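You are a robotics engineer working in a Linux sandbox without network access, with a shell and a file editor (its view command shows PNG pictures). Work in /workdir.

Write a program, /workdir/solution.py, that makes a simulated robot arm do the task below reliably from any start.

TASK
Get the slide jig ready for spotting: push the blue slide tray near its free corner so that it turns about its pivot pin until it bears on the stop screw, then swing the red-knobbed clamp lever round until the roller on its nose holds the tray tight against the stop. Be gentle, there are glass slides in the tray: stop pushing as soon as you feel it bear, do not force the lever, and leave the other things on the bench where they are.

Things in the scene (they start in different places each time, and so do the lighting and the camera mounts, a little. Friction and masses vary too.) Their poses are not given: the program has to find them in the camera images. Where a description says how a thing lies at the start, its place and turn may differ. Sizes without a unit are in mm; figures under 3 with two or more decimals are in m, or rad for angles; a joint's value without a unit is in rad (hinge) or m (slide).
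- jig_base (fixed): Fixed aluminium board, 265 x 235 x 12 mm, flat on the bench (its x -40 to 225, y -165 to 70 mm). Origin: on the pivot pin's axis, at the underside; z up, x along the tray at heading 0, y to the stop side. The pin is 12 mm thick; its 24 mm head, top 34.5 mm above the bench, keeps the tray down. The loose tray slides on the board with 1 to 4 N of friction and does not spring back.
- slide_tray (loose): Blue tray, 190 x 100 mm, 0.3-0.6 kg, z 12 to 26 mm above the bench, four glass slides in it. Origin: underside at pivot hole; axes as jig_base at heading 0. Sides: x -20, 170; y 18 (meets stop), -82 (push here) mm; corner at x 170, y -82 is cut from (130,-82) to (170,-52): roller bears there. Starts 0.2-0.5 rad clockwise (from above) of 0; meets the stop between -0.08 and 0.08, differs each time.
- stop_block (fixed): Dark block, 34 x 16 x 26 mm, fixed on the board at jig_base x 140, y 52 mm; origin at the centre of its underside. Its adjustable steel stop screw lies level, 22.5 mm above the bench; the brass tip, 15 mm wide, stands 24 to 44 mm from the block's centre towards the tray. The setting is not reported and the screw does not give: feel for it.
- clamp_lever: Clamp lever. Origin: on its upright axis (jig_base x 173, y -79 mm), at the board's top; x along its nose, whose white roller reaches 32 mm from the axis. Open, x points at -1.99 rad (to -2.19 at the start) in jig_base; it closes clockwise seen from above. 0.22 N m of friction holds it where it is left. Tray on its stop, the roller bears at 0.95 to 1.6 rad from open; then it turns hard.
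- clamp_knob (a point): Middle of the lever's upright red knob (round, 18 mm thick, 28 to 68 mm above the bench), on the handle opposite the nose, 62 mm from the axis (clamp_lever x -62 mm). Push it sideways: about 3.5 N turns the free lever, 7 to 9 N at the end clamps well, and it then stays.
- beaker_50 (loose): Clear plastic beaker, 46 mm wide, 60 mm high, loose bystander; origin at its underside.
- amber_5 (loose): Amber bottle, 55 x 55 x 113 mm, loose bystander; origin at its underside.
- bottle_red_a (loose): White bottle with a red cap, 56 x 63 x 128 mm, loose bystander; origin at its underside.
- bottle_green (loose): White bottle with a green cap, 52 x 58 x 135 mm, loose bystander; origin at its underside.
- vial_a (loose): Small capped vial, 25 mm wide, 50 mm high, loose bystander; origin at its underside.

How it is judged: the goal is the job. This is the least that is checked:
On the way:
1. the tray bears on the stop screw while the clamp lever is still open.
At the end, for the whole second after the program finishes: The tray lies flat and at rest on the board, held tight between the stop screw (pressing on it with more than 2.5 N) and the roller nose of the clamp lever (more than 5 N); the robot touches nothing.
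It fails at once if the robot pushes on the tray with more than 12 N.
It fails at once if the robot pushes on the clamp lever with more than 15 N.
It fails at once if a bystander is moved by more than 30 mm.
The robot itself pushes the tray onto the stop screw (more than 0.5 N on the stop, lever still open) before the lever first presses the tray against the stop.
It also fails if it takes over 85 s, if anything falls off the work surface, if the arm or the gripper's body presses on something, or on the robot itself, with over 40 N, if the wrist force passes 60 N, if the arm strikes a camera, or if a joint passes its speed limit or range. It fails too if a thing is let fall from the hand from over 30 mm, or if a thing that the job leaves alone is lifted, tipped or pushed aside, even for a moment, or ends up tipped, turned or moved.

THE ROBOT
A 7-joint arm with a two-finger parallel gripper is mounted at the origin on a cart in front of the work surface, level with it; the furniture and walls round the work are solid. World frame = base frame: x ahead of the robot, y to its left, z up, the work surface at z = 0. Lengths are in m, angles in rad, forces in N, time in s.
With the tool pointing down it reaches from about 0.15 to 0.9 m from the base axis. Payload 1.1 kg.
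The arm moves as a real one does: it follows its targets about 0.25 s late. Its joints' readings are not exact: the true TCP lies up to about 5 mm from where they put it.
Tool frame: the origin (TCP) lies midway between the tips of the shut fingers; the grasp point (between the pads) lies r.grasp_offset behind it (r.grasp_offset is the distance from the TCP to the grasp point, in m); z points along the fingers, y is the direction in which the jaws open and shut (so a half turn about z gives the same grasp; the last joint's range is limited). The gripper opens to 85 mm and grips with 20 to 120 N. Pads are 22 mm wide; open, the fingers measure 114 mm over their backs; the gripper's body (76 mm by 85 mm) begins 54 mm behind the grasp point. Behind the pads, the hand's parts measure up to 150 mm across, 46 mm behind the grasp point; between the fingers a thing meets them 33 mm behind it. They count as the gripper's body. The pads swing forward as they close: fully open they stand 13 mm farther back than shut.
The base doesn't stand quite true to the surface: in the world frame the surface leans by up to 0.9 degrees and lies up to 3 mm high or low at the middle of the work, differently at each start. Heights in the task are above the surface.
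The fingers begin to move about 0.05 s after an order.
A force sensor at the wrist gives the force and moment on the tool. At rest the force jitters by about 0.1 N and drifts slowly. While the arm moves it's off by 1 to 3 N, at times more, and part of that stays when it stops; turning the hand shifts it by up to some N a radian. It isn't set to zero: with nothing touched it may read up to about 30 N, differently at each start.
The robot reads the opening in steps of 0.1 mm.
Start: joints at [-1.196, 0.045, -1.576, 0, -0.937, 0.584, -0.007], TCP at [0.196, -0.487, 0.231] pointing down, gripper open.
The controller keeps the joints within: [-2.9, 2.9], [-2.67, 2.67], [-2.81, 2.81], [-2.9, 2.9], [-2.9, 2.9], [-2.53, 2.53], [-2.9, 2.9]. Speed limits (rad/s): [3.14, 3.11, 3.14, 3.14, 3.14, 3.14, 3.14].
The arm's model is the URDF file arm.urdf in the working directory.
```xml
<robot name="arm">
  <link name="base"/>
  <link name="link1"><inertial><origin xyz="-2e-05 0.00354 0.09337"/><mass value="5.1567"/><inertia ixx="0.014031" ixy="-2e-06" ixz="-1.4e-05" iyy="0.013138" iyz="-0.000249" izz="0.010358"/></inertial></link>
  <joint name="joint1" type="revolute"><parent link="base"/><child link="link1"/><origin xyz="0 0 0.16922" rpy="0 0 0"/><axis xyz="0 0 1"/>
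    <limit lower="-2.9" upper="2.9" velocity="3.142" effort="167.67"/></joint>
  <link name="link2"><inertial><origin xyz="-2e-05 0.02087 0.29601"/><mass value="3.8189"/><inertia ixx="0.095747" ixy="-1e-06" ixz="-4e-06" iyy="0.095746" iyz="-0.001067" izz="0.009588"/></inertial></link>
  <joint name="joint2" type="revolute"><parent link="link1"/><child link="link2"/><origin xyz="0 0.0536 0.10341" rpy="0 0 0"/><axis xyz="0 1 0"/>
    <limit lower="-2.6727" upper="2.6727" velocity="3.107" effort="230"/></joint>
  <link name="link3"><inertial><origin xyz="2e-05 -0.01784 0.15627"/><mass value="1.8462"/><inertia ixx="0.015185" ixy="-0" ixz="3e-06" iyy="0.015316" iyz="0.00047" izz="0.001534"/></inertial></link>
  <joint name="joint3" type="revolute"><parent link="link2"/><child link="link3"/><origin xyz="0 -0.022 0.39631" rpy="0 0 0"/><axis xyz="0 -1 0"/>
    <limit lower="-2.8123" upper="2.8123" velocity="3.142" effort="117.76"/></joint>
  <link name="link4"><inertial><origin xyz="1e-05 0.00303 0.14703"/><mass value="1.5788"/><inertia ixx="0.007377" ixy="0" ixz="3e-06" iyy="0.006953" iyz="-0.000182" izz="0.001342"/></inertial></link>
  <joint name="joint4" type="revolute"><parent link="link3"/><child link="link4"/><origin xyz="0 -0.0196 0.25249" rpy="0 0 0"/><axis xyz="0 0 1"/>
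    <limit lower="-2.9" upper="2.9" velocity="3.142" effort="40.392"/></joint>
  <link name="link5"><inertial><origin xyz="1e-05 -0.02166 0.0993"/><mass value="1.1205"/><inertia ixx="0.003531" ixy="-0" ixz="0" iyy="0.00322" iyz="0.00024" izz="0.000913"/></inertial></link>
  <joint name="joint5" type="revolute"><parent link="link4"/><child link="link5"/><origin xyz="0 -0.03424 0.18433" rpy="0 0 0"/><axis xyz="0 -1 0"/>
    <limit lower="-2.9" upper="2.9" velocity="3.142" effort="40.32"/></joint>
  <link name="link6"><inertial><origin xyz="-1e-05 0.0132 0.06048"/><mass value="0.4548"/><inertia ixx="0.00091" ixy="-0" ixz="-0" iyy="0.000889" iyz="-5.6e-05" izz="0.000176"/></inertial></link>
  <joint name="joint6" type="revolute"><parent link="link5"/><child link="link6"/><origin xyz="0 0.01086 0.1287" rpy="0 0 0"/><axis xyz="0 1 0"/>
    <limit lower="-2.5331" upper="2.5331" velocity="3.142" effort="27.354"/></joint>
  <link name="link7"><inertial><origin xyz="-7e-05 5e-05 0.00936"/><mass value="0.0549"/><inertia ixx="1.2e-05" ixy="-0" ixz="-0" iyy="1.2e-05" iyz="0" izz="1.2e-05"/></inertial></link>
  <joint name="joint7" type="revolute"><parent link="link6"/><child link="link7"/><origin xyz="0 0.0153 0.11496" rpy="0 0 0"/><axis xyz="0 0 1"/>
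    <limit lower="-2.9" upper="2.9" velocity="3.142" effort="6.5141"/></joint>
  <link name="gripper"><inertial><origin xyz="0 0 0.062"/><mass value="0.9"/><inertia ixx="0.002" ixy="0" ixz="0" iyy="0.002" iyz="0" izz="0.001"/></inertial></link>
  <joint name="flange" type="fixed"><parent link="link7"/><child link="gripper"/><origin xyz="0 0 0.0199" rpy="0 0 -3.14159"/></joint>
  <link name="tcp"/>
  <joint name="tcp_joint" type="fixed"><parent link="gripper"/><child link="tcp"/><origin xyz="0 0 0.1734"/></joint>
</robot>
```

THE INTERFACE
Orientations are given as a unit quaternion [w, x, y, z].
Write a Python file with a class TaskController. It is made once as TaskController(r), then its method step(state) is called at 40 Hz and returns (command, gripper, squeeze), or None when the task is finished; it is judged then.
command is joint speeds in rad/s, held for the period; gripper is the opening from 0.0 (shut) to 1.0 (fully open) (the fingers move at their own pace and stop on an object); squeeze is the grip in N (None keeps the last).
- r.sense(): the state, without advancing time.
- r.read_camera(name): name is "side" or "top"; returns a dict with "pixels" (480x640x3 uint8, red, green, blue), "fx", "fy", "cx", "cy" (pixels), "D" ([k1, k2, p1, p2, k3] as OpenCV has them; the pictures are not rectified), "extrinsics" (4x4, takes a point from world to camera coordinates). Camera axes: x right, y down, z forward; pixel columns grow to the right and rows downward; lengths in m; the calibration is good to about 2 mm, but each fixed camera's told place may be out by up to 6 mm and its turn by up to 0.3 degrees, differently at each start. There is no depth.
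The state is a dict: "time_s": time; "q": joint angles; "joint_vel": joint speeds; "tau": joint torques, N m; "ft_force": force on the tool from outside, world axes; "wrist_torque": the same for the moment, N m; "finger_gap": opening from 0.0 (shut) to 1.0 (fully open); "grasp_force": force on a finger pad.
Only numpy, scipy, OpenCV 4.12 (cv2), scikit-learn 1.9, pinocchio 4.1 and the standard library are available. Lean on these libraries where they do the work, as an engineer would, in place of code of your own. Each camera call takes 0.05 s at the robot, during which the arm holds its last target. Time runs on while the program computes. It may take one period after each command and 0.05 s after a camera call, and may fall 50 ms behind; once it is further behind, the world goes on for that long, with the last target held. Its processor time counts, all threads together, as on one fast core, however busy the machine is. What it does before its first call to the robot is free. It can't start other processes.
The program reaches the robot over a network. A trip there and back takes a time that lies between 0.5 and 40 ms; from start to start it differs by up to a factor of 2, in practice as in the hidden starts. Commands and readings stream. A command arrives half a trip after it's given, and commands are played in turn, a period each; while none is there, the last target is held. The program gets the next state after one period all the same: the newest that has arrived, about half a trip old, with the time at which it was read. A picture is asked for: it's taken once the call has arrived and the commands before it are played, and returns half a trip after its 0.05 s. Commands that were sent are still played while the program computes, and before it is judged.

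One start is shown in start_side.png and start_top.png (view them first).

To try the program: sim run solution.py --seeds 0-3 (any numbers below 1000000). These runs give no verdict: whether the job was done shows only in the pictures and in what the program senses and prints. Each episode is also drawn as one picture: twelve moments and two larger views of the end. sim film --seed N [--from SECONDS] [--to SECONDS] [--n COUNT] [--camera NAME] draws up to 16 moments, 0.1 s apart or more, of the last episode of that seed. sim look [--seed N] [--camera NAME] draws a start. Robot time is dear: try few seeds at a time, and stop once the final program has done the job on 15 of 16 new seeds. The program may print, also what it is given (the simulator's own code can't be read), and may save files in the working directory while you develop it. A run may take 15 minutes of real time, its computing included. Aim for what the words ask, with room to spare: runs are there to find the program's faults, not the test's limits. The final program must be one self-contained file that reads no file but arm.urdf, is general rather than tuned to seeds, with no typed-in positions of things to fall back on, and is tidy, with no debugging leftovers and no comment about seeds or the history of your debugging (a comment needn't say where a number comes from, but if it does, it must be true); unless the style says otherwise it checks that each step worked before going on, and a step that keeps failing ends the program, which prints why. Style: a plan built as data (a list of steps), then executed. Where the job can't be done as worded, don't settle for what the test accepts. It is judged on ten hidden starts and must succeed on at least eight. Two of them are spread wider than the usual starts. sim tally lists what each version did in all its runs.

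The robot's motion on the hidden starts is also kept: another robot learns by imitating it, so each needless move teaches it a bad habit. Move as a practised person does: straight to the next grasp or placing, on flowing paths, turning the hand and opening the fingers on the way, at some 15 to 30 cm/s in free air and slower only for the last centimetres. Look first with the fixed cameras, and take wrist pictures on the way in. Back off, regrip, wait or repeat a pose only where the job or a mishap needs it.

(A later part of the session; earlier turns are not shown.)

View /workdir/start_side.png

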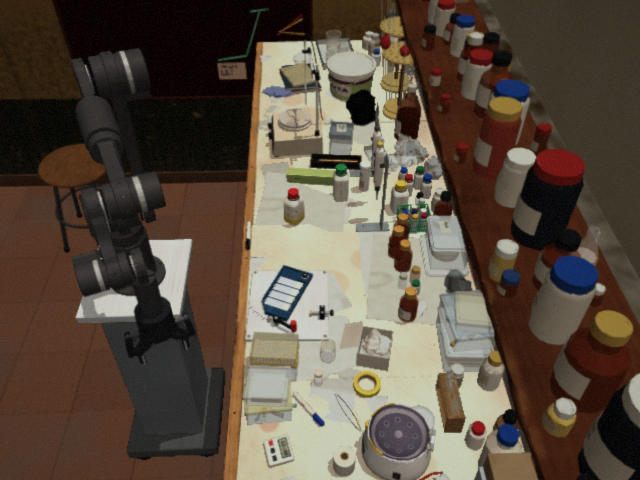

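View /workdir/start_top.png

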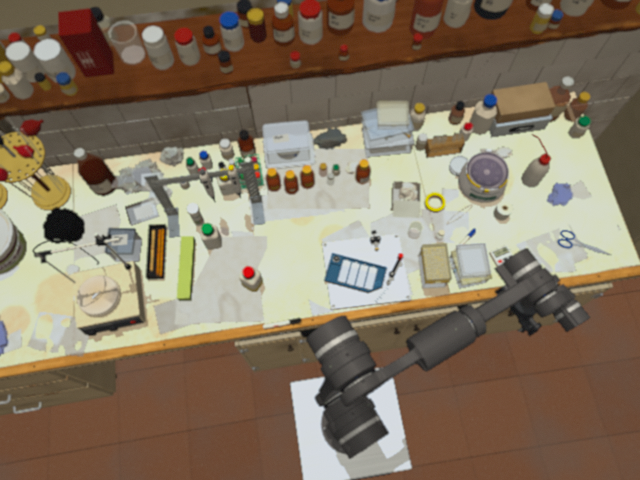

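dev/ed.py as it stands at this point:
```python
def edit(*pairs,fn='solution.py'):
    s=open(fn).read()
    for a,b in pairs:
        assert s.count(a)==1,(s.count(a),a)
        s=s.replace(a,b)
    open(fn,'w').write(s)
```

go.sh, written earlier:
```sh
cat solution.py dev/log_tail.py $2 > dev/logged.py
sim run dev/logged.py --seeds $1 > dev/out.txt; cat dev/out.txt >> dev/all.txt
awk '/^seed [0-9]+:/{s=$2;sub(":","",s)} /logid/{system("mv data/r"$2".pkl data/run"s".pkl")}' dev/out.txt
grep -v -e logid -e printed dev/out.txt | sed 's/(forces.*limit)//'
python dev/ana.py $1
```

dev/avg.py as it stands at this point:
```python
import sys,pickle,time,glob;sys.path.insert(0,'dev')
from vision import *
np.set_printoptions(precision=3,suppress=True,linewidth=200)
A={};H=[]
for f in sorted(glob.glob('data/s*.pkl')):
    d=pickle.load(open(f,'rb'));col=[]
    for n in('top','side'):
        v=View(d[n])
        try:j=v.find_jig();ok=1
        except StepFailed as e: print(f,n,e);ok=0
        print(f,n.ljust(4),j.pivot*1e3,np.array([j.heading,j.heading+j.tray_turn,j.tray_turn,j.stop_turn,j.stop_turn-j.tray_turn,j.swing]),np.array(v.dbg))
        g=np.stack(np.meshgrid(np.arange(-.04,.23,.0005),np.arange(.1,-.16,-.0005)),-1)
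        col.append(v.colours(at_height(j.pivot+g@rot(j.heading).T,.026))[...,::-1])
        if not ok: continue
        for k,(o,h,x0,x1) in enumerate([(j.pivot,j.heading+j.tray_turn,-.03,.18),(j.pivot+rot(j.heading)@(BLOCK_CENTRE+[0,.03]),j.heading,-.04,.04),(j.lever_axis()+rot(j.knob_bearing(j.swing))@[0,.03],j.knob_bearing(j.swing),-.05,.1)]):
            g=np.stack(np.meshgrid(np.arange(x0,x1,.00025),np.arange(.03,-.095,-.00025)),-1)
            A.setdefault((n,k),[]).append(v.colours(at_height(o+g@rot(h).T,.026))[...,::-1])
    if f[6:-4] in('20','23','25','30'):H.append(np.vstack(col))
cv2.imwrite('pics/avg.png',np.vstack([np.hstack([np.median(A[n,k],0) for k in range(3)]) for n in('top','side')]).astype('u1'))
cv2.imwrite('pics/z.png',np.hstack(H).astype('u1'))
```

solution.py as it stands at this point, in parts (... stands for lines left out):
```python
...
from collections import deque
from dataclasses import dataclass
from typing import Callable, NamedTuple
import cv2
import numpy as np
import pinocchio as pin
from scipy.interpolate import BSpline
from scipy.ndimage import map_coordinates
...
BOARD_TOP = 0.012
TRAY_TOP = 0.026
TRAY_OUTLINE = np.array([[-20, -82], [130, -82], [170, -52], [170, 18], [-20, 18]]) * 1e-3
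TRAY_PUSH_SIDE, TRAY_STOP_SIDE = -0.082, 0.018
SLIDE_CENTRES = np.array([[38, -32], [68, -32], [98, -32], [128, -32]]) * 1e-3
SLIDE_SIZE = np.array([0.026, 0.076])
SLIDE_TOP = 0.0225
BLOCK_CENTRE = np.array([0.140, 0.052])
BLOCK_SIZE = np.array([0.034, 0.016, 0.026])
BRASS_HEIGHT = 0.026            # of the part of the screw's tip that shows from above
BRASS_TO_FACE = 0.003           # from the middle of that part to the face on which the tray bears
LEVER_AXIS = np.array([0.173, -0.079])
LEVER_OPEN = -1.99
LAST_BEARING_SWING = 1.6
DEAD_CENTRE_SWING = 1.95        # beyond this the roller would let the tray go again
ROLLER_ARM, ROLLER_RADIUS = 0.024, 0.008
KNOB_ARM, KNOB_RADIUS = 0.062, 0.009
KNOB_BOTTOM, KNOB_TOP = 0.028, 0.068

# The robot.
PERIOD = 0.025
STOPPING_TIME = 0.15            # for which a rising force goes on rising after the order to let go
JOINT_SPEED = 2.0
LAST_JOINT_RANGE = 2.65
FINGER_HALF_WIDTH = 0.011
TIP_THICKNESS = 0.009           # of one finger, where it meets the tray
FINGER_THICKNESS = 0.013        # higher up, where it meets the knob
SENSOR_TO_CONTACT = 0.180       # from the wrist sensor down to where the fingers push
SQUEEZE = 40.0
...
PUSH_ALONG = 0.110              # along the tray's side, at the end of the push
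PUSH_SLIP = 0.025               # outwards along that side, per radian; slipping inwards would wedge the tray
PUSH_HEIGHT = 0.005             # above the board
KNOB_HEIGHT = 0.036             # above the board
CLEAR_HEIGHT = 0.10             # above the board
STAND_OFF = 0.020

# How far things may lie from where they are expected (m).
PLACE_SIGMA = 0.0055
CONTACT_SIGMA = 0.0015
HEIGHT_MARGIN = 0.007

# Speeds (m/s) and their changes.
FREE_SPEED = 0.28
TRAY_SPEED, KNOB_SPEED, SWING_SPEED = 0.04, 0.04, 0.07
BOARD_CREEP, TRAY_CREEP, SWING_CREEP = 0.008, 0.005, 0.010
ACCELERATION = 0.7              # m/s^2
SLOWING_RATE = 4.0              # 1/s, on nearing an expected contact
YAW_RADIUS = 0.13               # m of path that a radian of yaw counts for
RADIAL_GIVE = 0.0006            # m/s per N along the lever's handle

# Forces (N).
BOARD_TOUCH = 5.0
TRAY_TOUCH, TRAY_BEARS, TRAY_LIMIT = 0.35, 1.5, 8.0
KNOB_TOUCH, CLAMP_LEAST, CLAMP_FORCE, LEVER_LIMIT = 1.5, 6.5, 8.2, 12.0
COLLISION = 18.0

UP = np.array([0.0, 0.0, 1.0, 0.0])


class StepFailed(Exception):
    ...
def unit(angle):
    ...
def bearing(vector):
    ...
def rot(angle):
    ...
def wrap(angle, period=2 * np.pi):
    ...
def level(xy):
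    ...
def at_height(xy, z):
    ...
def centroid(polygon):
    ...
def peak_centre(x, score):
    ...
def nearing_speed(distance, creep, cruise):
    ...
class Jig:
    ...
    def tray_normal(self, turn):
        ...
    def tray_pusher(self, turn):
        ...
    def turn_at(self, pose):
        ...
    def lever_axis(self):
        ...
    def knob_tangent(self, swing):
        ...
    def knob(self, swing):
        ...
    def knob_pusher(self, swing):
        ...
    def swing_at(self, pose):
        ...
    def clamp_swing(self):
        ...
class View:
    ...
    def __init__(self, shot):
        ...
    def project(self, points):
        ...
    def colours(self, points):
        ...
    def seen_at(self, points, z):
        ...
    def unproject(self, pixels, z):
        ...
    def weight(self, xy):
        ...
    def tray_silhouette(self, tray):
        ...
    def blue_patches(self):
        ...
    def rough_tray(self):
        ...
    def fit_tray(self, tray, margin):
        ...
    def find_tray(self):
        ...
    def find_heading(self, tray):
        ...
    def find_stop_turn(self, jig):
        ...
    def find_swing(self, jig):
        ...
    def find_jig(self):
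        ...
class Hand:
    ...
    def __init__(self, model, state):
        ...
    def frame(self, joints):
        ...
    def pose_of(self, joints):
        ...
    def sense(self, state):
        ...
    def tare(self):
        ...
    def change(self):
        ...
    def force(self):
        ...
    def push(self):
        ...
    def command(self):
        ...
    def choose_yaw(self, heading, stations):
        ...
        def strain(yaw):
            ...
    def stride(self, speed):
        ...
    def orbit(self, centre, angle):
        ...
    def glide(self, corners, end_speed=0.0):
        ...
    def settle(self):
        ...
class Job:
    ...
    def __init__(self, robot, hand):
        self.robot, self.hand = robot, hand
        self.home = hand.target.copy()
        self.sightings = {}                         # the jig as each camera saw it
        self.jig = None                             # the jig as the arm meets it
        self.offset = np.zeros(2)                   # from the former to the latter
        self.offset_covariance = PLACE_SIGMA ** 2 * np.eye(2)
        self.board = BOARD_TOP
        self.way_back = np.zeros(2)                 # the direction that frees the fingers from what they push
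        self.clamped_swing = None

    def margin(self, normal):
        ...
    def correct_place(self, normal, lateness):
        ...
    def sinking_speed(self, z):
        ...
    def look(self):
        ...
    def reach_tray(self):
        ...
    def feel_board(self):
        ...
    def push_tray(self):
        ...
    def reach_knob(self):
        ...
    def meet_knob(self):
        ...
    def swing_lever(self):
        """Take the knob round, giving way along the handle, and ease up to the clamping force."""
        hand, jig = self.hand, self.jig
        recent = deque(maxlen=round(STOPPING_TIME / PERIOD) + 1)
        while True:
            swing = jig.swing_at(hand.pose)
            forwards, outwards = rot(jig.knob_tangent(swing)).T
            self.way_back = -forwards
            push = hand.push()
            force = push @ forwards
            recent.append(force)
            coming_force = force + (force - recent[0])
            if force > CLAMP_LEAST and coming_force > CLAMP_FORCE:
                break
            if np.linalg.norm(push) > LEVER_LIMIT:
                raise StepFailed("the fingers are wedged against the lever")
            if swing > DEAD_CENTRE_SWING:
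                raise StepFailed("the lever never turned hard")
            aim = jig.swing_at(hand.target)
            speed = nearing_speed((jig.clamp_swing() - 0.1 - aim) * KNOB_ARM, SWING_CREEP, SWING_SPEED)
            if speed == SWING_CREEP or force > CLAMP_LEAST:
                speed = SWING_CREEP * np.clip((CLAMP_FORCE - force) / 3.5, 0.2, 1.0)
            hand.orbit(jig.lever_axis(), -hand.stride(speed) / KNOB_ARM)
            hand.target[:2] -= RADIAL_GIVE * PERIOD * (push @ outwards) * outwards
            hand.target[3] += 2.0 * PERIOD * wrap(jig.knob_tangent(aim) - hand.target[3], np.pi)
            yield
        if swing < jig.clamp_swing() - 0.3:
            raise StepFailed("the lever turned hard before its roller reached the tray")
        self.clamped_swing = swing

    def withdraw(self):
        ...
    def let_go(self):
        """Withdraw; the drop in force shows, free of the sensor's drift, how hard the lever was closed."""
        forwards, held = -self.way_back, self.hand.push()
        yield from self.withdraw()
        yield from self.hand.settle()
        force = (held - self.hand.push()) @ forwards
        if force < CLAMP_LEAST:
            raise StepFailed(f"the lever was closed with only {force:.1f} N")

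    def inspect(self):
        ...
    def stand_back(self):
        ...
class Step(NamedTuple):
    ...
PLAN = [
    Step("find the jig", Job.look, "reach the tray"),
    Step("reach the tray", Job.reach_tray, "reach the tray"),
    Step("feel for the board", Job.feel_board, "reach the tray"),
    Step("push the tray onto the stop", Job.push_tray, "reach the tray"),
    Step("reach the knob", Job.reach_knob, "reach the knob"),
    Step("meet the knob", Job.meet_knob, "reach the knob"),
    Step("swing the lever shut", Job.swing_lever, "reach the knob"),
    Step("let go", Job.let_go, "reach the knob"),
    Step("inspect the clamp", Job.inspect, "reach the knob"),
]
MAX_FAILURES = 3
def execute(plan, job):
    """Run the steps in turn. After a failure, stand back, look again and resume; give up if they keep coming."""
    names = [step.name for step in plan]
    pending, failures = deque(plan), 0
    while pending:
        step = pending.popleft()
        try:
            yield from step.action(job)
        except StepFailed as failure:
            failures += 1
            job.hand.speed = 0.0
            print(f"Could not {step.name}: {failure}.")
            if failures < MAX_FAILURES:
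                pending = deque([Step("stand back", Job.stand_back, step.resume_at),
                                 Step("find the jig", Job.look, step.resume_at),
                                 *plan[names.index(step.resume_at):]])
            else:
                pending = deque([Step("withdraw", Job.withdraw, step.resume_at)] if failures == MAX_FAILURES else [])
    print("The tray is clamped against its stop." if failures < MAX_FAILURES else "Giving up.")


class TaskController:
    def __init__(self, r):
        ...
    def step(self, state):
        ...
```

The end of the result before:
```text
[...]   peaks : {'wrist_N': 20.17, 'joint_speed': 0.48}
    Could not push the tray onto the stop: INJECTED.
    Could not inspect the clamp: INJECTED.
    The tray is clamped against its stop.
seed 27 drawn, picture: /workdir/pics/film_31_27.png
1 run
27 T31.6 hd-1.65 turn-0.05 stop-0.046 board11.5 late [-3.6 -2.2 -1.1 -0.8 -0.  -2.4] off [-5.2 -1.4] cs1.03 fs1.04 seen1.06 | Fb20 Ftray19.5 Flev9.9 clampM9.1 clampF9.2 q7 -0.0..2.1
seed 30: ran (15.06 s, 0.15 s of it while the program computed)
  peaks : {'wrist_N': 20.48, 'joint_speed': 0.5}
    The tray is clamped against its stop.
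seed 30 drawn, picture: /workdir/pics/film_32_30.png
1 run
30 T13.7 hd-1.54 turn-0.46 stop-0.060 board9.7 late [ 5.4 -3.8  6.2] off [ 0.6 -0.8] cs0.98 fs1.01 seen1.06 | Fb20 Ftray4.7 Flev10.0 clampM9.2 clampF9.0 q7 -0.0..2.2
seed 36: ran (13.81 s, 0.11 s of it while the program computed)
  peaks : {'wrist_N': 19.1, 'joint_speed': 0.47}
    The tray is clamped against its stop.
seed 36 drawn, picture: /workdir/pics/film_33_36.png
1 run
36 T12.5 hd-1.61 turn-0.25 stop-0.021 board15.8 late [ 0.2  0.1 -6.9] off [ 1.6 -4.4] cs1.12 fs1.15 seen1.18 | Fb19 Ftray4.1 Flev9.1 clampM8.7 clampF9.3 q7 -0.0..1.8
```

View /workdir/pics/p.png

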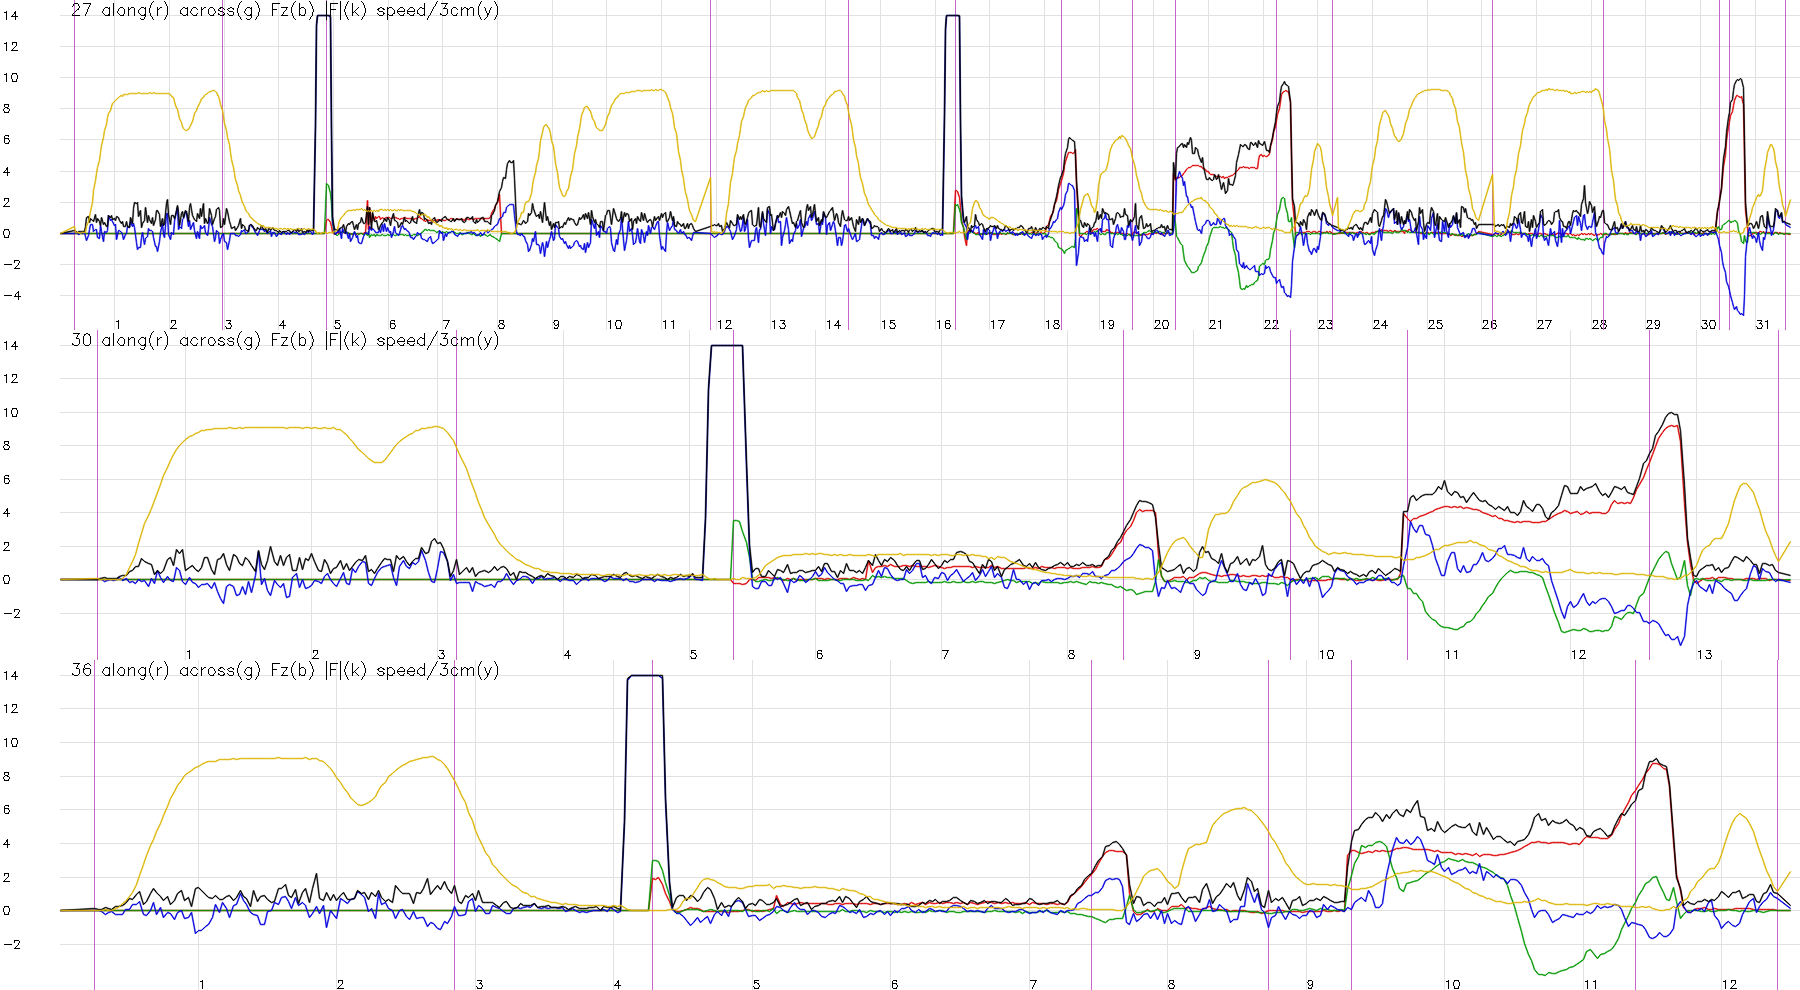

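```bash
cd /workdir; python - <<'E'
import sys;sys.path.insert(0,'dev')
from ed import edit
edit(("0.008, 0.005, 0.010","0.008, 0.005, 0.008"),("STOPPING_TIME = 0.15 ","STOPPING_TIME = 0.18 "),("1.5, 6.5, 8.2, 12.0","1.5, 6.5, 8.3, 12.0"),
("(jig.clamp_swing() - 0.1 - aim) * KNOB_ARM,","(jig.clamp_swing() - aim) * KNOB_ARM - CLAMP_MARGIN,"),
("HEIGHT_MARGIN = 0.007\n","HEIGHT_MARGIN = 0.007\nCLAMP_MARGIN = 0.005            # along the knob's way\n"),
('''        self.clamped_swing = None
''','''        self.clamped_swing = self.clamp_force = None
'''),
('''        force = (held - self.hand.push()) @ forwards
        if force < CLAMP_LEAST:
            raise StepFailed(f"the lever was closed with only {force:.1f} N")''','''        self.clamp_force = max(forces) - self.hand.push() @ forwards
        if self.clamp_force < CLAMP_ENOUGH:
            raise StepFailed(f"the lever was closed with only {self.clamp_force:.1f} N")'''),
('''        forwards, held = -self.way_back, self.hand.push()
        yield from self.withdraw()
''','''        forwards, forces = -self.way_back, []
        for _ in self.withdraw():
            forces.append(self.hand.push() @ forwards)
            yield
'''),
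("KNOB_TOUCH, CLAMP_LEAST, CLAMP_FORCE, LEVER_LIMIT = 1.5, 6.5, 8.3, 12.0\n","KNOB_TOUCH, LEVER_HARD, LEVER_LIMIT = 1.5, 6.2, 12.0\nCLAMP_ENOUGH, CLAMP_FORCE = 7.0, 8.3\n"),
("if force > CLAMP_LEAST and","if force > LEVER_HARD and"),("or force > CLAMP_LEAST","or force > LEVER_HARD"),
('''    print("The tray is clamped against its stop." if failures < MAX_FAILURES else "Giving up.")
''','''    if failures < MAX_FAILURES:
        print(f"The tray is clamped: lever at {job.clamped_swing:.2f} rad, closed with {job.clamp_force:.1f} N.")
    else:
        print("Giving up.")
'''))
E
awk 'length>120' solution.py; sed -n '/^class Job/,$p' solution.py; bash dev/go.sh 40-43
```

```text
class Job:
    """The actions of the plan. Each yields once a period, and raises StepFailed if its check fails."""

    def __init__(self, robot, hand):
        self.robot, self.hand = robot, hand
        self.home = hand.target.copy()
        self.sightings = {}                         # the jig as each camera saw it
        self.jig = None                             # the jig as the arm meets it
        self.offset = np.zeros(2)                   # from the former to the latter
        self.offset_covariance = PLACE_SIGMA ** 2 * np.eye(2)
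        self.board = BOARD_TOP
        self.way_back = np.zeros(2)                 # the direction that frees the fingers from what they push
        self.clamped_swing = self.clamp_force = None

    def margin(self, normal):
        """How much sooner than expected a contact along this normal may come."""
        return 2 * np.sqrt(normal @ self.offset_covariance @ normal + CONTACT_SIGMA ** 2)

    def correct_place(self, normal, lateness):
        """A Kalman update of the jig's place, from a contact that came this much later than expected."""
        spread = self.offset_covariance @ normal
        gain = spread / (normal @ spread + CONTACT_SIGMA ** 2)
        self.offset_covariance -= np.outer(gain, spread)
        self.offset += gain * lateness
        self.jig.pivot += gain * lateness

    def sinking_speed(self, z):
        return nearing_speed(z - self.board - HEIGHT_MARGIN, BOARD_CREEP, FREE_SPEED)

    def look(self):
        """Find the jig with both cameras; one will do if the other cannot see it."""
        self.sightings, weights, complaints = {}, [], []
        for camera in ("top", "side"):
            view = View(self.robot.read_camera(camera))
            try:
                self.sightings[camera] = view.find_jig()
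                weights.append(view.weight(self.sightings[camera].pivot))
            except StepFailed as failure:
                complaints.append(f"{camera} camera: {failure}")
        jigs = list(self.sightings.values())
        if not jigs:
            raise StepFailed("; ".join(complaints))
        if np.linalg.norm(jigs[0].lever_axis() - jigs[-1].lever_axis()) > 0.05:
            raise StepFailed("the cameras disagree on where the jig is")
        pivot = np.linalg.solve(sum(weights), sum(weight @ jig.pivot for weight, jig in zip(weights, jigs)))
        self.jig = Jig(pivot + self.offset, bearing(sum(unit(jig.heading) for jig in jigs)),
                       *np.mean([[jig.tray_turn, jig.stop_turn, jig.swing] for jig in jigs], axis=0))
        yield

    def reach_tray(self):
        """Fly over the things on the bench and come down a little short of the tray's side."""
        hand, jig = self.hand, self.jig
        turn = jig.tray_turn - STAND_OFF / PUSH_ALONG
        xy, normal = jig.tray_pusher(turn), jig.tray_normal(turn)
        turn_to_knob = jig.knob_tangent(jig.swing) + np.pi - normal
        yaw = hand.choose_yaw(normal, [(xy, 0.0), (jig.knob(jig.swing), turn_to_knob)])
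        above = np.array([*xy, self.home[2], yaw])
        goal = np.array([*xy, TRAY_TOP + HEIGHT_MARGIN, yaw])
        yield from hand.glide([(hand.target + 2 * above) / 3, above, goal], self.sinking_speed(goal[2]))

    def feel_board(self):
        """Touch the board: the tray's side is too low to be met without knowing the true height."""
        hand = self.hand
        hand.tare()
        while hand.force()[2] < BOARD_TOUCH or hand.pose[2] > TRAY_TOP + 2 * HEIGHT_MARGIN:
            if hand.pose[2] < BOARD_TOP - 2 * HEIGHT_MARGIN:
                raise StepFailed("there is no board under the fingers")
            hand.target[2] -= hand.stride(self.sinking_speed(hand.target[2]))
            hand.tare()
            yield
        if hand.pose[2] > BOARD_TOP + 1.6 * HEIGHT_MARGIN:
            self.offset -= STAND_OFF / 2 * unit(self.jig.tray_normal(self.jig.tray_turn))
            raise StepFailed("the fingers came down on something higher than the board")
        self.board = hand.pose[2]
        for height in PUSH_HEIGHT * np.sin(np.linspace(0.1, np.pi / 2, 7)):
            hand.target[2] = self.board + height
            yield

    def push_tray(self):
        """Turn the tray until the force rises above its sliding friction."""
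        hand, jig = self.hand, self.jig
        stop_normal = unit(jig.tray_normal(jig.stop_turn))
        sliding = []
        while True:
            arm = hand.pose[:2] - jig.pivot
            self.way_back = unit(bearing(arm) - np.pi / 2)
            turn = jig.turn_at(hand.pose)
            push = hand.push() if hand.pose[2] > self.board + 0.001 or sliding else np.zeros(2)
            force = -push @ self.way_back
            if not sliding and force > TRAY_TOUCH:
                self.correct_place(unit(jig.tray_normal(turn)), (turn - jig.tray_turn) * PUSH_ALONG)
            if sliding or force > TRAY_TOUCH:
                sliding.append(force)
            if len(sliding) > 8 and force > np.median(sliding) + TRAY_BEARS:
                break
            if np.linalg.norm(push) > TRAY_LIMIT:
                raise StepFailed("the tray does not turn freely")
            if turn > jig.stop_turn + 0.2:
                raise StepFailed("the stop screw was not felt")
            to_go = (jig.stop_turn - jig.turn_at(hand.target)) * PUSH_ALONG - self.margin(stop_normal)
            angle = hand.stride(nearing_speed(to_go, TRAY_CREEP, TRAY_SPEED)) / np.linalg.norm(arm)
            hand.orbit(jig.pivot, angle)
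            hand.target[:2] += PUSH_SLIP * angle * unit(jig.heading + turn)
            yield
        if turn < jig.stop_turn - 0.1:
            raise StepFailed("the tray stuck short of the stop screw")
        self.correct_place(stop_normal, (turn - jig.stop_turn) * PUSH_ALONG)

    def reach_knob(self):
        """Leave the tray's side, rise over the tray and curve in behind the knob."""
        hand, jig = self.hand, self.jig
        tangent = jig.knob_tangent(jig.swing)
        xy = jig.knob_pusher(jig.swing) - STAND_OFF * unit(tangent)
        sweep = jig.clamp_swing() - jig.swing
        yaw = sweep + hand.choose_yaw(tangent - sweep, [(jig.knob(jig.clamp_swing()), 0.0), (xy, sweep)])
        goal = np.array([*xy, self.board + KNOB_HEIGHT, yaw])
        free = hand.target + level(0.013 * self.way_back)
        raised = free + max(goal[2] - free[2], 0.0) * UP
        self.way_back = -unit(tangent)
        behind = goal + level(0.015 * self.way_back) + (raised[2] - goal[2]) * UP
        yield from hand.glide([free, raised, behind, goal], KNOB_SPEED)

    def meet_knob(self):
        """Go straight on until the knob is felt."""
        hand, jig = self.hand, self.jig
        forwards = unit(jig.knob_tangent(jig.swing))
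        hand.tare()
        while True:
            lateness = (hand.pose[:2] - jig.knob_pusher(jig.swing)) @ forwards
            if hand.push() @ forwards > KNOB_TOUCH:
                break
            if lateness > STAND_OFF:
                raise StepFailed("the knob was not felt")
            to_clamp = (jig.clamp_swing() - jig.swing_at(hand.target)) * KNOB_ARM - STAND_OFF
            hand.target[:2] += hand.stride(nearing_speed(to_clamp, SWING_CREEP, KNOB_SPEED)) * forwards
            if lateness < -self.margin(forwards):
                hand.tare()
            yield
        self.correct_place(forwards, lateness)

    def swing_lever(self):
        """Take the knob round, giving way along the handle, and ease up to the clamping force."""
        hand, jig = self.hand, self.jig
        recent = deque(maxlen=round(STOPPING_TIME / PERIOD) + 1)
        while True:
            swing = jig.swing_at(hand.pose)
            forwards, outwards = rot(jig.knob_tangent(swing)).T
            self.way_back = -forwards
            push = hand.push()
            force = push @ forwards
            recent.append(force)
            coming_force = force + (force - recent[0])
            if force > LEVER_HARD and coming_force > CLAMP_FORCE:
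                break
            if np.linalg.norm(push) > LEVER_LIMIT:
                raise StepFailed("the fingers are wedged against the lever")
            if swing > DEAD_CENTRE_SWING:
                raise StepFailed("the lever never turned hard")
            aim = jig.swing_at(hand.target)
            speed = nearing_speed((jig.clamp_swing() - aim) * KNOB_ARM - CLAMP_MARGIN, SWING_CREEP, SWING_SPEED)
            if speed == SWING_CREEP or force > LEVER_HARD:
                speed = SWING_CREEP * np.clip((CLAMP_FORCE - force) / 3.5, 0.2, 1.0)
            hand.orbit(jig.lever_axis(), -hand.stride(speed) / KNOB_ARM)
            hand.target[:2] -= RADIAL_GIVE * PERIOD * (push @ outwards) * outwards
            hand.target[3] += 2.0 * PERIOD * wrap(jig.knob_tangent(aim) - hand.target[3], np.pi)
            yield
        if swing < jig.clamp_swing() - 0.3:
            raise StepFailed("the lever turned hard before its roller reached the tray")
        self.clamped_swing = swing

    def withdraw(self):
        """Back off from what the fingers touch, and rise clear of the jig."""
        free = self.hand.target + level(0.02 * self.way_back)
        self.way_back = np.zeros(2)
        clear = free + max(self.board + CLEAR_HEIGHT - free[2], 0.01) * UP
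        yield from self.hand.glide([(2 * self.hand.target + free) / 3, free, clear])

    def let_go(self):
        """Withdraw; the drop in force shows, free of the sensor's drift, how hard the lever was closed."""
        forwards, forces = -self.way_back, []
        for _ in self.withdraw():
            forces.append(self.hand.push() @ forwards)
            yield
        yield from self.hand.settle()
        self.clamp_force = max(forces) - self.hand.push() @ forwards
        if self.clamp_force < CLAMP_ENOUGH:
            raise StepFailed(f"the lever was closed with only {self.clamp_force:.1f} N")

    def inspect(self):
        """Check that the lever has stayed shut, with the first camera from which the arm does not hide it."""
        for camera in sorted(self.sightings):
            try:
                swing = View(self.robot.read_camera(camera)).find_swing(self.sightings[camera])
            except StepFailed:
                continue
            if swing < self.clamped_swing - 0.3:
                raise StepFailed("the lever has not stayed shut")
            break
        else:
            print("The knob is hidden: the clamp was checked by touch only.")
        yield

    def stand_back(self):
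        """After a mishap: take the arm out of the cameras' view."""
        if np.linalg.norm((self.hand.target - self.home)[:3]) > 0.01:
            yield from self.withdraw()
            raised = self.hand.target + (self.home[2] - self.hand.target[2]) * UP
            yield from self.hand.glide([raised, (2 * raised + self.home) / 3, self.home])
            yield from self.hand.settle()
            self.hand.tare()


class Step(NamedTuple):
    name: str
    action: Callable
    resume_at: str              # where the plan is taken up again if this step fails


PLAN = [
    Step("find the jig", Job.look, "reach the tray"),
    Step("reach the tray", Job.reach_tray, "reach the tray"),
    Step("feel for the board", Job.feel_board, "reach the tray"),
    Step("push the tray onto the stop", Job.push_tray, "reach the tray"),
    Step("reach the knob", Job.reach_knob, "reach the knob"),
    Step("meet the knob", Job.meet_knob, "reach the knob"),
    Step("swing the lever shut", Job.swing_lever, "reach the knob"),
    Step("let go", Job.let_go, "reach the knob"),
    Step("inspect the clamp", Job.inspect, "reach the knob"),
]
MAX_FAILURES = 3


def execute(plan, job):
    """Run the steps in turn. After a failure, stand back, look again and resume; give up if they keep coming."""
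    names = [step.name for step in plan]
    pending, failures = deque(plan), 0
    while pending:
        step = pending.popleft()
        try:
            yield from step.action(job)
        except StepFailed as failure:
            failures += 1
            job.hand.speed = 0.0
            print(f"Could not {step.name}: {failure}.")
            if failures < MAX_FAILURES:
                pending = deque([Step("stand back", Job.stand_back, step.resume_at),
                                 Step("find the jig", Job.look, step.resume_at),
                                 *plan[names.index(step.resume_at):]])
            else:
                pending = deque([Step("withdraw", Job.withdraw, step.resume_at)] if failures == MAX_FAILURES else [])
    if failures < MAX_FAILURES:
        print(f"The tray is clamped: lever at {job.clamped_swing:.2f} rad, closed with {job.clamp_force:.1f} N.")
    else:
        print("Giving up.")


class TaskController:
    def __init__(self, r):
        cv2.setNumThreads(1)
        self.hand = Hand(pin.buildModelFromUrdf("arm.urdf"), r.sense())
        self.job = Job(r, self.hand)
        self.run = execute(PLAN, self.job)

    def step(self, state):
        self.hand.sense(state)
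        try:
            next(self.run)
        except StopIteration:
            return None
        return self.hand.command(), 0.0, SQUEEZE
seed 40: ran (15.16 s, 0.12 s of it while the program computed)
  peaks : {'wrist_N': 17.26, 'joint_speed': 0.55}
    The tray is clamped: lever at 1.14 rad, closed with 7.8 N.
seed 41: ran (15.45 s, 0.16 s of it while the program computed)
  peaks : {'wrist_N': 17.07, 'joint_speed': 0.52}
    The tray is clamped: lever at 1.30 rad, closed with 8.0 N.
seed 42: ran (13.55 s, 0.14 s of it while the program computed)
  peaks : {'wrist_N': 16.19, 'joint_speed': 0.49}
    The tray is clamped: lever at 1.13 rad, closed with 8.2 N.
seed 43: ran (14.89 s, 0.14 s of it while the program computed)
  peaks : {'wrist_N': 21.87, 'joint_speed': 0.51}
    The tray is clamped: lever at 1.37 rad, closed with 8.0 N.
seed 40 drawn, picture: /workdir/pics/film_37_40.png
seed 41 drawn, picture: /workdir/pics/film_37_41.png
seed 42 drawn, picture: /workdir/pics/film_37_42.png
seed 43 drawn, picture: /workdir/pics/film_37_43.png
4 run
40 T13.8 hd-1.75 turn-0.40 stop-0.023 board15.1 late [-1.9 -0.7  0.2] off [-2.2  0.2] cs1.12 fs1.14 seen1.20 | Fb17 Ftray4.9 Flev8.3 clampM7.8 clampF8.1 q7 -0.0..2.4
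41 T14.1 hd-1.44 turn-0.33 stop0.024 board12.5 late [ 3.3 -2.5  3.3] off [ 1.7 -6.7] cs1.30 fs1.30 seen1.37 | Fb17 Ftray4.7 Flev9.5 clampM8.0 clampF8.1 q7 -0.0..2.2
42 T12.2 hd-1.50 turn-0.27 stop-0.014 board14.5 late [-3.1 -2.5  1. ] off [-4.3 -3.3] cs1.15 fs1.13 seen1.19 | Fb16 Ftray4.3 Flev8.9 clampM8.2 clampF7.8 q7 -0.0..1.9
43 T13.6 hd-1.44 turn-0.43 stop0.030 board13.9 late [-5.7 -4.4  0.5] off [-7.7 -3.9] cs1.33 fs1.37 seen1.41 | Fb22 Ftray4.1 Flev8.8 clampM8.0 clampF7.7 q7 -0.0..2.0
```

```bash
cd /workdir; sed -i 's/CLAMP_FORCE = 7.0, 8.3/CLAMP_FORCE = 7.0, 8.5/' solution.py
python - <<'E'
import sys;sys.path.insert(0,'dev')
from ed import edit
edit(("        sliding = []\n","        sliding = []                                # the forces since the fingers met the tray\n"),
("            push = hand.push() if hand.pose[2] > self.board + 0.001 or sliding else np.zeros(2)\n","            off_board = hand.pose[2] > self.board + 0.001\n            push = hand.push() if off_board or sliding else np.zeros(2)\n"))
E
sim run solution.py --seeds 1000-1007 | sed 's/(forces.*limit)//'
```

```text
seed 1000: ran (15.52 s, 0.12 s of it while the program computed)
  peaks : {'wrist_N': 16.77, 'joint_speed': 0.49}
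  printed:
    The tray is clamped: lever at 1.45 rad, closed with 7.9 N.
seed 1001: ran (15.46 s, 0.12 s of it while the program computed)
  peaks : {'wrist_N': 15.72, 'joint_speed': 0.5}
  printed:
    The tray is clamped: lever at 1.06 rad, closed with 8.2 N.
seed 1002: ran (15.54 s, 0.12 s of it while the program computed)
  peaks : {'wrist_N': 15.37, 'joint_speed': 0.5}
  printed:
    The tray is clamped: lever at 1.25 rad, closed with 8.3 N.
seed 1003: ran (14.29 s, 0.11 s of it while the program computed)
  peaks : {'wrist_N': 19.31, 'joint_speed': 0.49}
  printed:
    The tray is clamped: lever at 1.09 rad, closed with 8.4 N.
seed 1004: ran (17.07 s, 0.13 s of it while the program computed)
  peaks : {'wrist_N': 19.52, 'joint_speed': 0.49}
  printed:
    The tray is clamped: lever at 1.55 rad, closed with 8.2 N.
seed 1005: ran (15.42 s, 0.12 s of it while the program computed)
  peaks : {'wrist_N': 13.73, 'joint_speed': 0.51}
  printed:
    The tray is clamped: lever at 1.13 rad, closed with 8.1 N.
seed 1006: ran (16.24 s, 0.15 s of it while the program computed)
  peaks : {'wrist_N': 14.42, 'joint_speed': 0.49}
  printed:
    The tray is clamped: lever at 1.59 rad, closed with 8.1 N.
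seed 1007: ran (16.26 s, 0.15 s of it while the program computed)
  peaks : {'wrist_N': 14.21, 'joint_speed': 0.51}
  printed:
    The tray is clamped: lever at 1.11 rad, closed with 8.2 N.
seed 1000 drawn, picture: /workdir/pics/film_45_1000.png
seed 1001 drawn, picture: /workdir/pics/film_45_1001.png
seed 1002 drawn, picture: /workdir/pics/film_45_1002.png
seed 1003 drawn, picture: /workdir/pics/film_45_1003.png
seed 1004 drawn, picture: /workdir/pics/film_45_1004.png
seed 1005 drawn, picture: /workdir/pics/film_45_1005.png
seed 1006 drawn, picture: /workdir/pics/film_45_1006.png
seed 1007 drawn, picture: /workdir/pics/film_45_1007.png
8 run
```

```bash
cd /workdir; sim run solution.py --seeds 1008-1015 | sed 's/(forces.*limit)//' | grep -v -e drawn -e printed; python - <<'E'
import cv2,glob,numpy as np
T=[]
for s in range(1000,1016):
    a=cv2.imread(glob.glob(f'pics/film_*_{s}.png')[0])
    e=cv2.resize(a[675+150:675+390,600+200:600+430],(276,288),interpolation=cv2.INTER_CUBIC)
    b=cv2.resize(a[75:195,100:215],(276,288),interpolation=cv2.INTER_CUBIC);cv2.putText(b,str(s),(3,280),0,.6,(0,255,255),2);T.append(np.hstack([b,e]))
cv2.imwrite('pics/z.png',np.vstack([np.hstack(T[i:i+4]) for i in range(0,16,4)]))
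E
sim film --seed 1004 --from 2 --to 16 --n 16 --camera side; sim tally
```

View /workdir/pics/z.png

```text
seed 1008: ran (15.54 s, 0.16 s of it while the program computed)
  peaks : {'wrist_N': 22.89, 'joint_speed': 0.46}
    The tray is clamped: lever at 1.29 rad, closed with 8.2 N.
seed 1009: ran (15.02 s, 0.16 s of it while the program computed)
  peaks : {'wrist_N': 11.93, 'joint_speed': 0.55}
    The tray is clamped: lever at 1.06 rad, closed with 8.1 N.
seed 1010: ran (16.09 s, 0.12 s of it while the program computed)
  peaks : {'wrist_N': 17.42, 'joint_speed': 0.44}
    The tray is clamped: lever at 1.59 rad, closed with 8.1 N.
seed 1011: ran (14.39 s, 0.14 s of it while the program computed)
  peaks : {'wrist_N': 17.56, 'joint_speed': 0.52}
    The tray is clamped: lever at 1.21 rad, closed with 8.2 N.
seed 1012: ran (14.77 s, 0.12 s of it while the program computed)
  peaks : {'wrist_N': 17.21, 'joint_speed': 0.51}
    The tray is clamped: lever at 1.33 rad, closed with 8.2 N.
seed 1013: ran (15.72 s, 0.11 s of it while the program computed)
  peaks : {'wrist_N': 14.02, 'joint_speed': 0.49}
    The tray is clamped: lever at 0.99 rad, closed with 8.1 N.
seed 1014: ran (14.92 s, 0.13 s of it while the program computed)
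  peaks : {'wrist_N': 12.59, 'joint_speed': 0.48}
    The tray is clamped: lever at 1.32 rad, closed with 7.9 N.
seed 1015: ran (15.24 s, 0.14 s of it while the program computed)
  peaks : {'wrist_N': 19.9, 'joint_speed': 0.49}
    The tray is clamped: lever at 1.00 rad, closed with 8.4 N.
8 run
picture: /workdir/pics/part_0_1004.png
version 1, dev/grab.py: 16 runs, on seeds 0-7,15,17,20,23-25,27,30; peak wrist force 0 N, highest fall 0 mm, largest shift of a thing to be left alone 0 mm
version 2, dev/exp.py: 1 runs, on seeds 4; peak wrist force 22 N, highest fall 0 mm, largest shift of a thing to be left alone 0 mm
version 3, dev/logged.py: 3 runs, on seeds 0-2; peak wrist force 12 N, highest fall 0 mm, largest shift of a thing to be left alone 0 mm
version 4, dev/logged.py: 1 runs, on seeds 1; peak wrist force 12 N, highest fall 0 mm, largest shift of a thing to be left alone 0 mm
version 5, dev/logged.py: 1 runs, on seeds 3; peak wrist force 20 N, highest fall 0 mm, largest shift of a thing to be left alone 0 mm
version 6, dev/logged.py: 4 runs, on seeds 1,4-6; peak wrist force 19 N, highest fall 0 mm, largest shift of a thing to be left alone 0 mm
version 7, dev/logged.py: 4 runs, on seeds 23-26; peak wrist force 20 N, highest fall 0 mm, largest shift of a thing to be left alone 0 mm
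version 8, dev/logged.py: 1 runs, on seeds 27; peak wrist force 20 N, highest fall 0 mm, largest shift of a thing to be left alone 0 mm
version 9, dev/logged.py: 1 runs, on seeds 30; peak wrist force 20 N, highest fall 0 mm, largest shift of a thing to be left alone 0 mm
version 10, dev/logged.py: 1 runs, on seeds 36; peak wrist force 19 N, highest fall 0 mm, largest shift of a thing to be left alone 0 mm
version 11, dev/logged.py: 4 runs, on seeds 40-43; peak wrist force 22 N, highest fall 0 mm, largest shift of a thing to be left alone 0 mm
version 12, solution.py as it stands: 16 runs, on seeds 1000-1015; peak wrist force 23 N, highest fall 0 mm, largest shift of a thing to be left alone 0 mm
```

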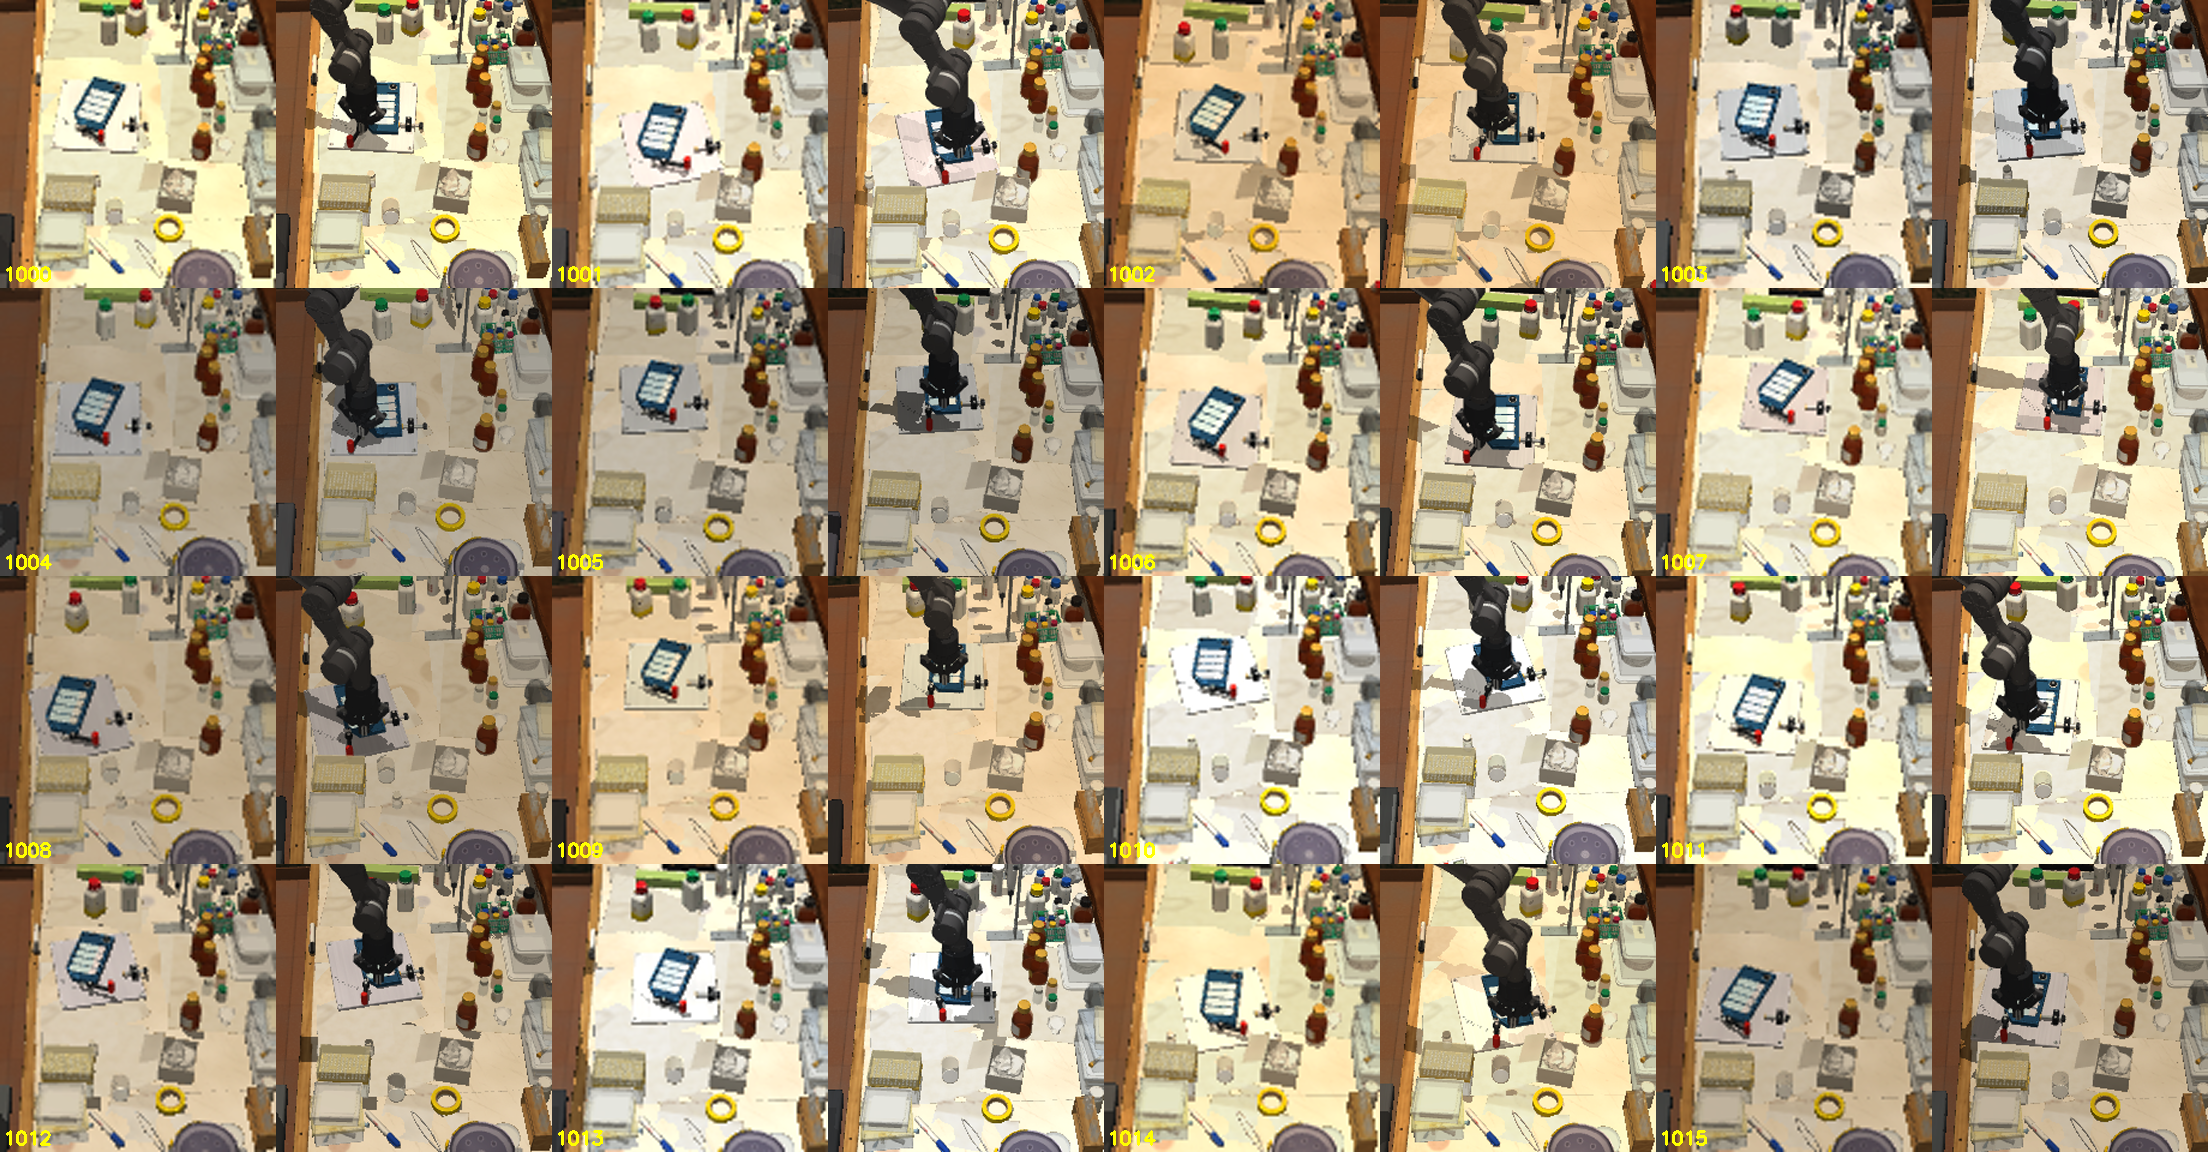

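```bash
cd /workdir; python -c "import solution" && wc -l solution.py; grep -niE "seed|dbg|debug|pickle|open\(|np\.save|todo" solution.py; sed -n 1,82p solution.py; sim tally | tail -1
```

```text
726 solution.py
"""Turn the slide tray onto its stop screw, then clamp it with the lever.

The fixed cameras give the jig's layout. The back of the shut fingers does both pushes, and each
contact corrects the jig's place. The job is the list PLAN at the end of the file.

A hand pose is [x, y, z, yaw]: the fingers point down and yaw is the heading of the jaw axis.
"""
from collections import deque
from dataclasses import dataclass
from typing import Callable, NamedTuple

import cv2
import numpy as np
import pinocchio as pin
from scipy.interpolate import BSpline
from scipy.ndimage import map_coordinates

# The jig, in the frames of its parts (m, rad); heights are above the bench.
BOARD_TOP = 0.012
TRAY_TOP = 0.026
TRAY_OUTLINE = np.array([[-20, -82], [130, -82], [170, -52], [170, 18], [-20, 18]]) * 1e-3
TRAY_PUSH_SIDE, TRAY_STOP_SIDE = -0.082, 0.018
SLIDE_CENTRES = np.array([[38, -32], [68, -32], [98, -32], [128, -32]]) * 1e-3
SLIDE_SIZE = np.array([0.026, 0.076])
SLIDE_TOP = 0.0225
BLOCK_CENTRE = np.array([0.140, 0.052])
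BLOCK_SIZE = np.array([0.034, 0.016, 0.026])
BRASS_HEIGHT = 0.026            # of the part of the screw's tip that shows from above
BRASS_TO_FACE = 0.003           # from the middle of that part to the face on which the tray bears
LEVER_AXIS = np.array([0.173, -0.079])
LEVER_OPEN = -1.99
LAST_BEARING_SWING = 1.6
DEAD_CENTRE_SWING = 1.95        # beyond this the roller would let the tray go again
ROLLER_ARM, ROLLER_RADIUS = 0.024, 0.008
KNOB_ARM, KNOB_RADIUS = 0.062, 0.009
KNOB_BOTTOM, KNOB_TOP = 0.028, 0.068

# The robot.
PERIOD = 0.025
STOPPING_TIME = 0.18            # for which a rising force goes on rising after the order to let go
JOINT_SPEED = 2.0
LAST_JOINT_RANGE = 2.65
FINGER_HALF_WIDTH = 0.011
TIP_THICKNESS = 0.009           # of one finger, where it meets the tray
FINGER_THICKNESS = 0.013        # higher up, where it meets the knob
SENSOR_TO_CONTACT = 0.180       # from the wrist sensor down to where the fingers push
SQUEEZE = 40.0

# Where the fingers go (m).
PUSH_ALONG = 0.110              # along the tray's side, at the end of the push
PUSH_SLIP = 0.025               # outwards along that side, per radian; slipping inwards would wedge the tray
PUSH_HEIGHT = 0.005             # above the board
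KNOB_HEIGHT = 0.036             # above the board
CLEAR_HEIGHT = 0.10             # above the board
STAND_OFF = 0.020

# How far things may lie from where they are expected (m).
PLACE_SIGMA = 0.0055
CONTACT_SIGMA = 0.0015
HEIGHT_MARGIN = 0.007
CLAMP_MARGIN = 0.005            # along the knob's way

# Speeds (m/s) and their changes.
FREE_SPEED = 0.28
TRAY_SPEED, KNOB_SPEED, SWING_SPEED = 0.04, 0.04, 0.07
BOARD_CREEP, TRAY_CREEP, SWING_CREEP = 0.008, 0.005, 0.008
ACCELERATION = 0.7              # m/s^2
SLOWING_RATE = 4.0              # 1/s, on nearing an expected contact
YAW_RADIUS = 0.13               # m of path that a radian of yaw counts for
RADIAL_GIVE = 0.0006            # m/s per N along the lever's handle

# Forces (N).
BOARD_TOUCH = 5.0
TRAY_TOUCH, TRAY_BEARS, TRAY_LIMIT = 0.35, 1.5, 8.0
KNOB_TOUCH, LEVER_HARD, LEVER_LIMIT = 1.5, 6.2, 12.0
CLAMP_ENOUGH, CLAMP_FORCE = 7.0, 8.5
COLLISION = 18.0

UP = np.array([0.0, 0.0, 1.0, 0.0])


class StepFailed(Exception):
version 12, solution.py as it stands: 16 runs, on seeds 1000-1015; peak wrist force 23 N, highest fall 0 mm, largest shift of a thing to be left alone 0 mm
```

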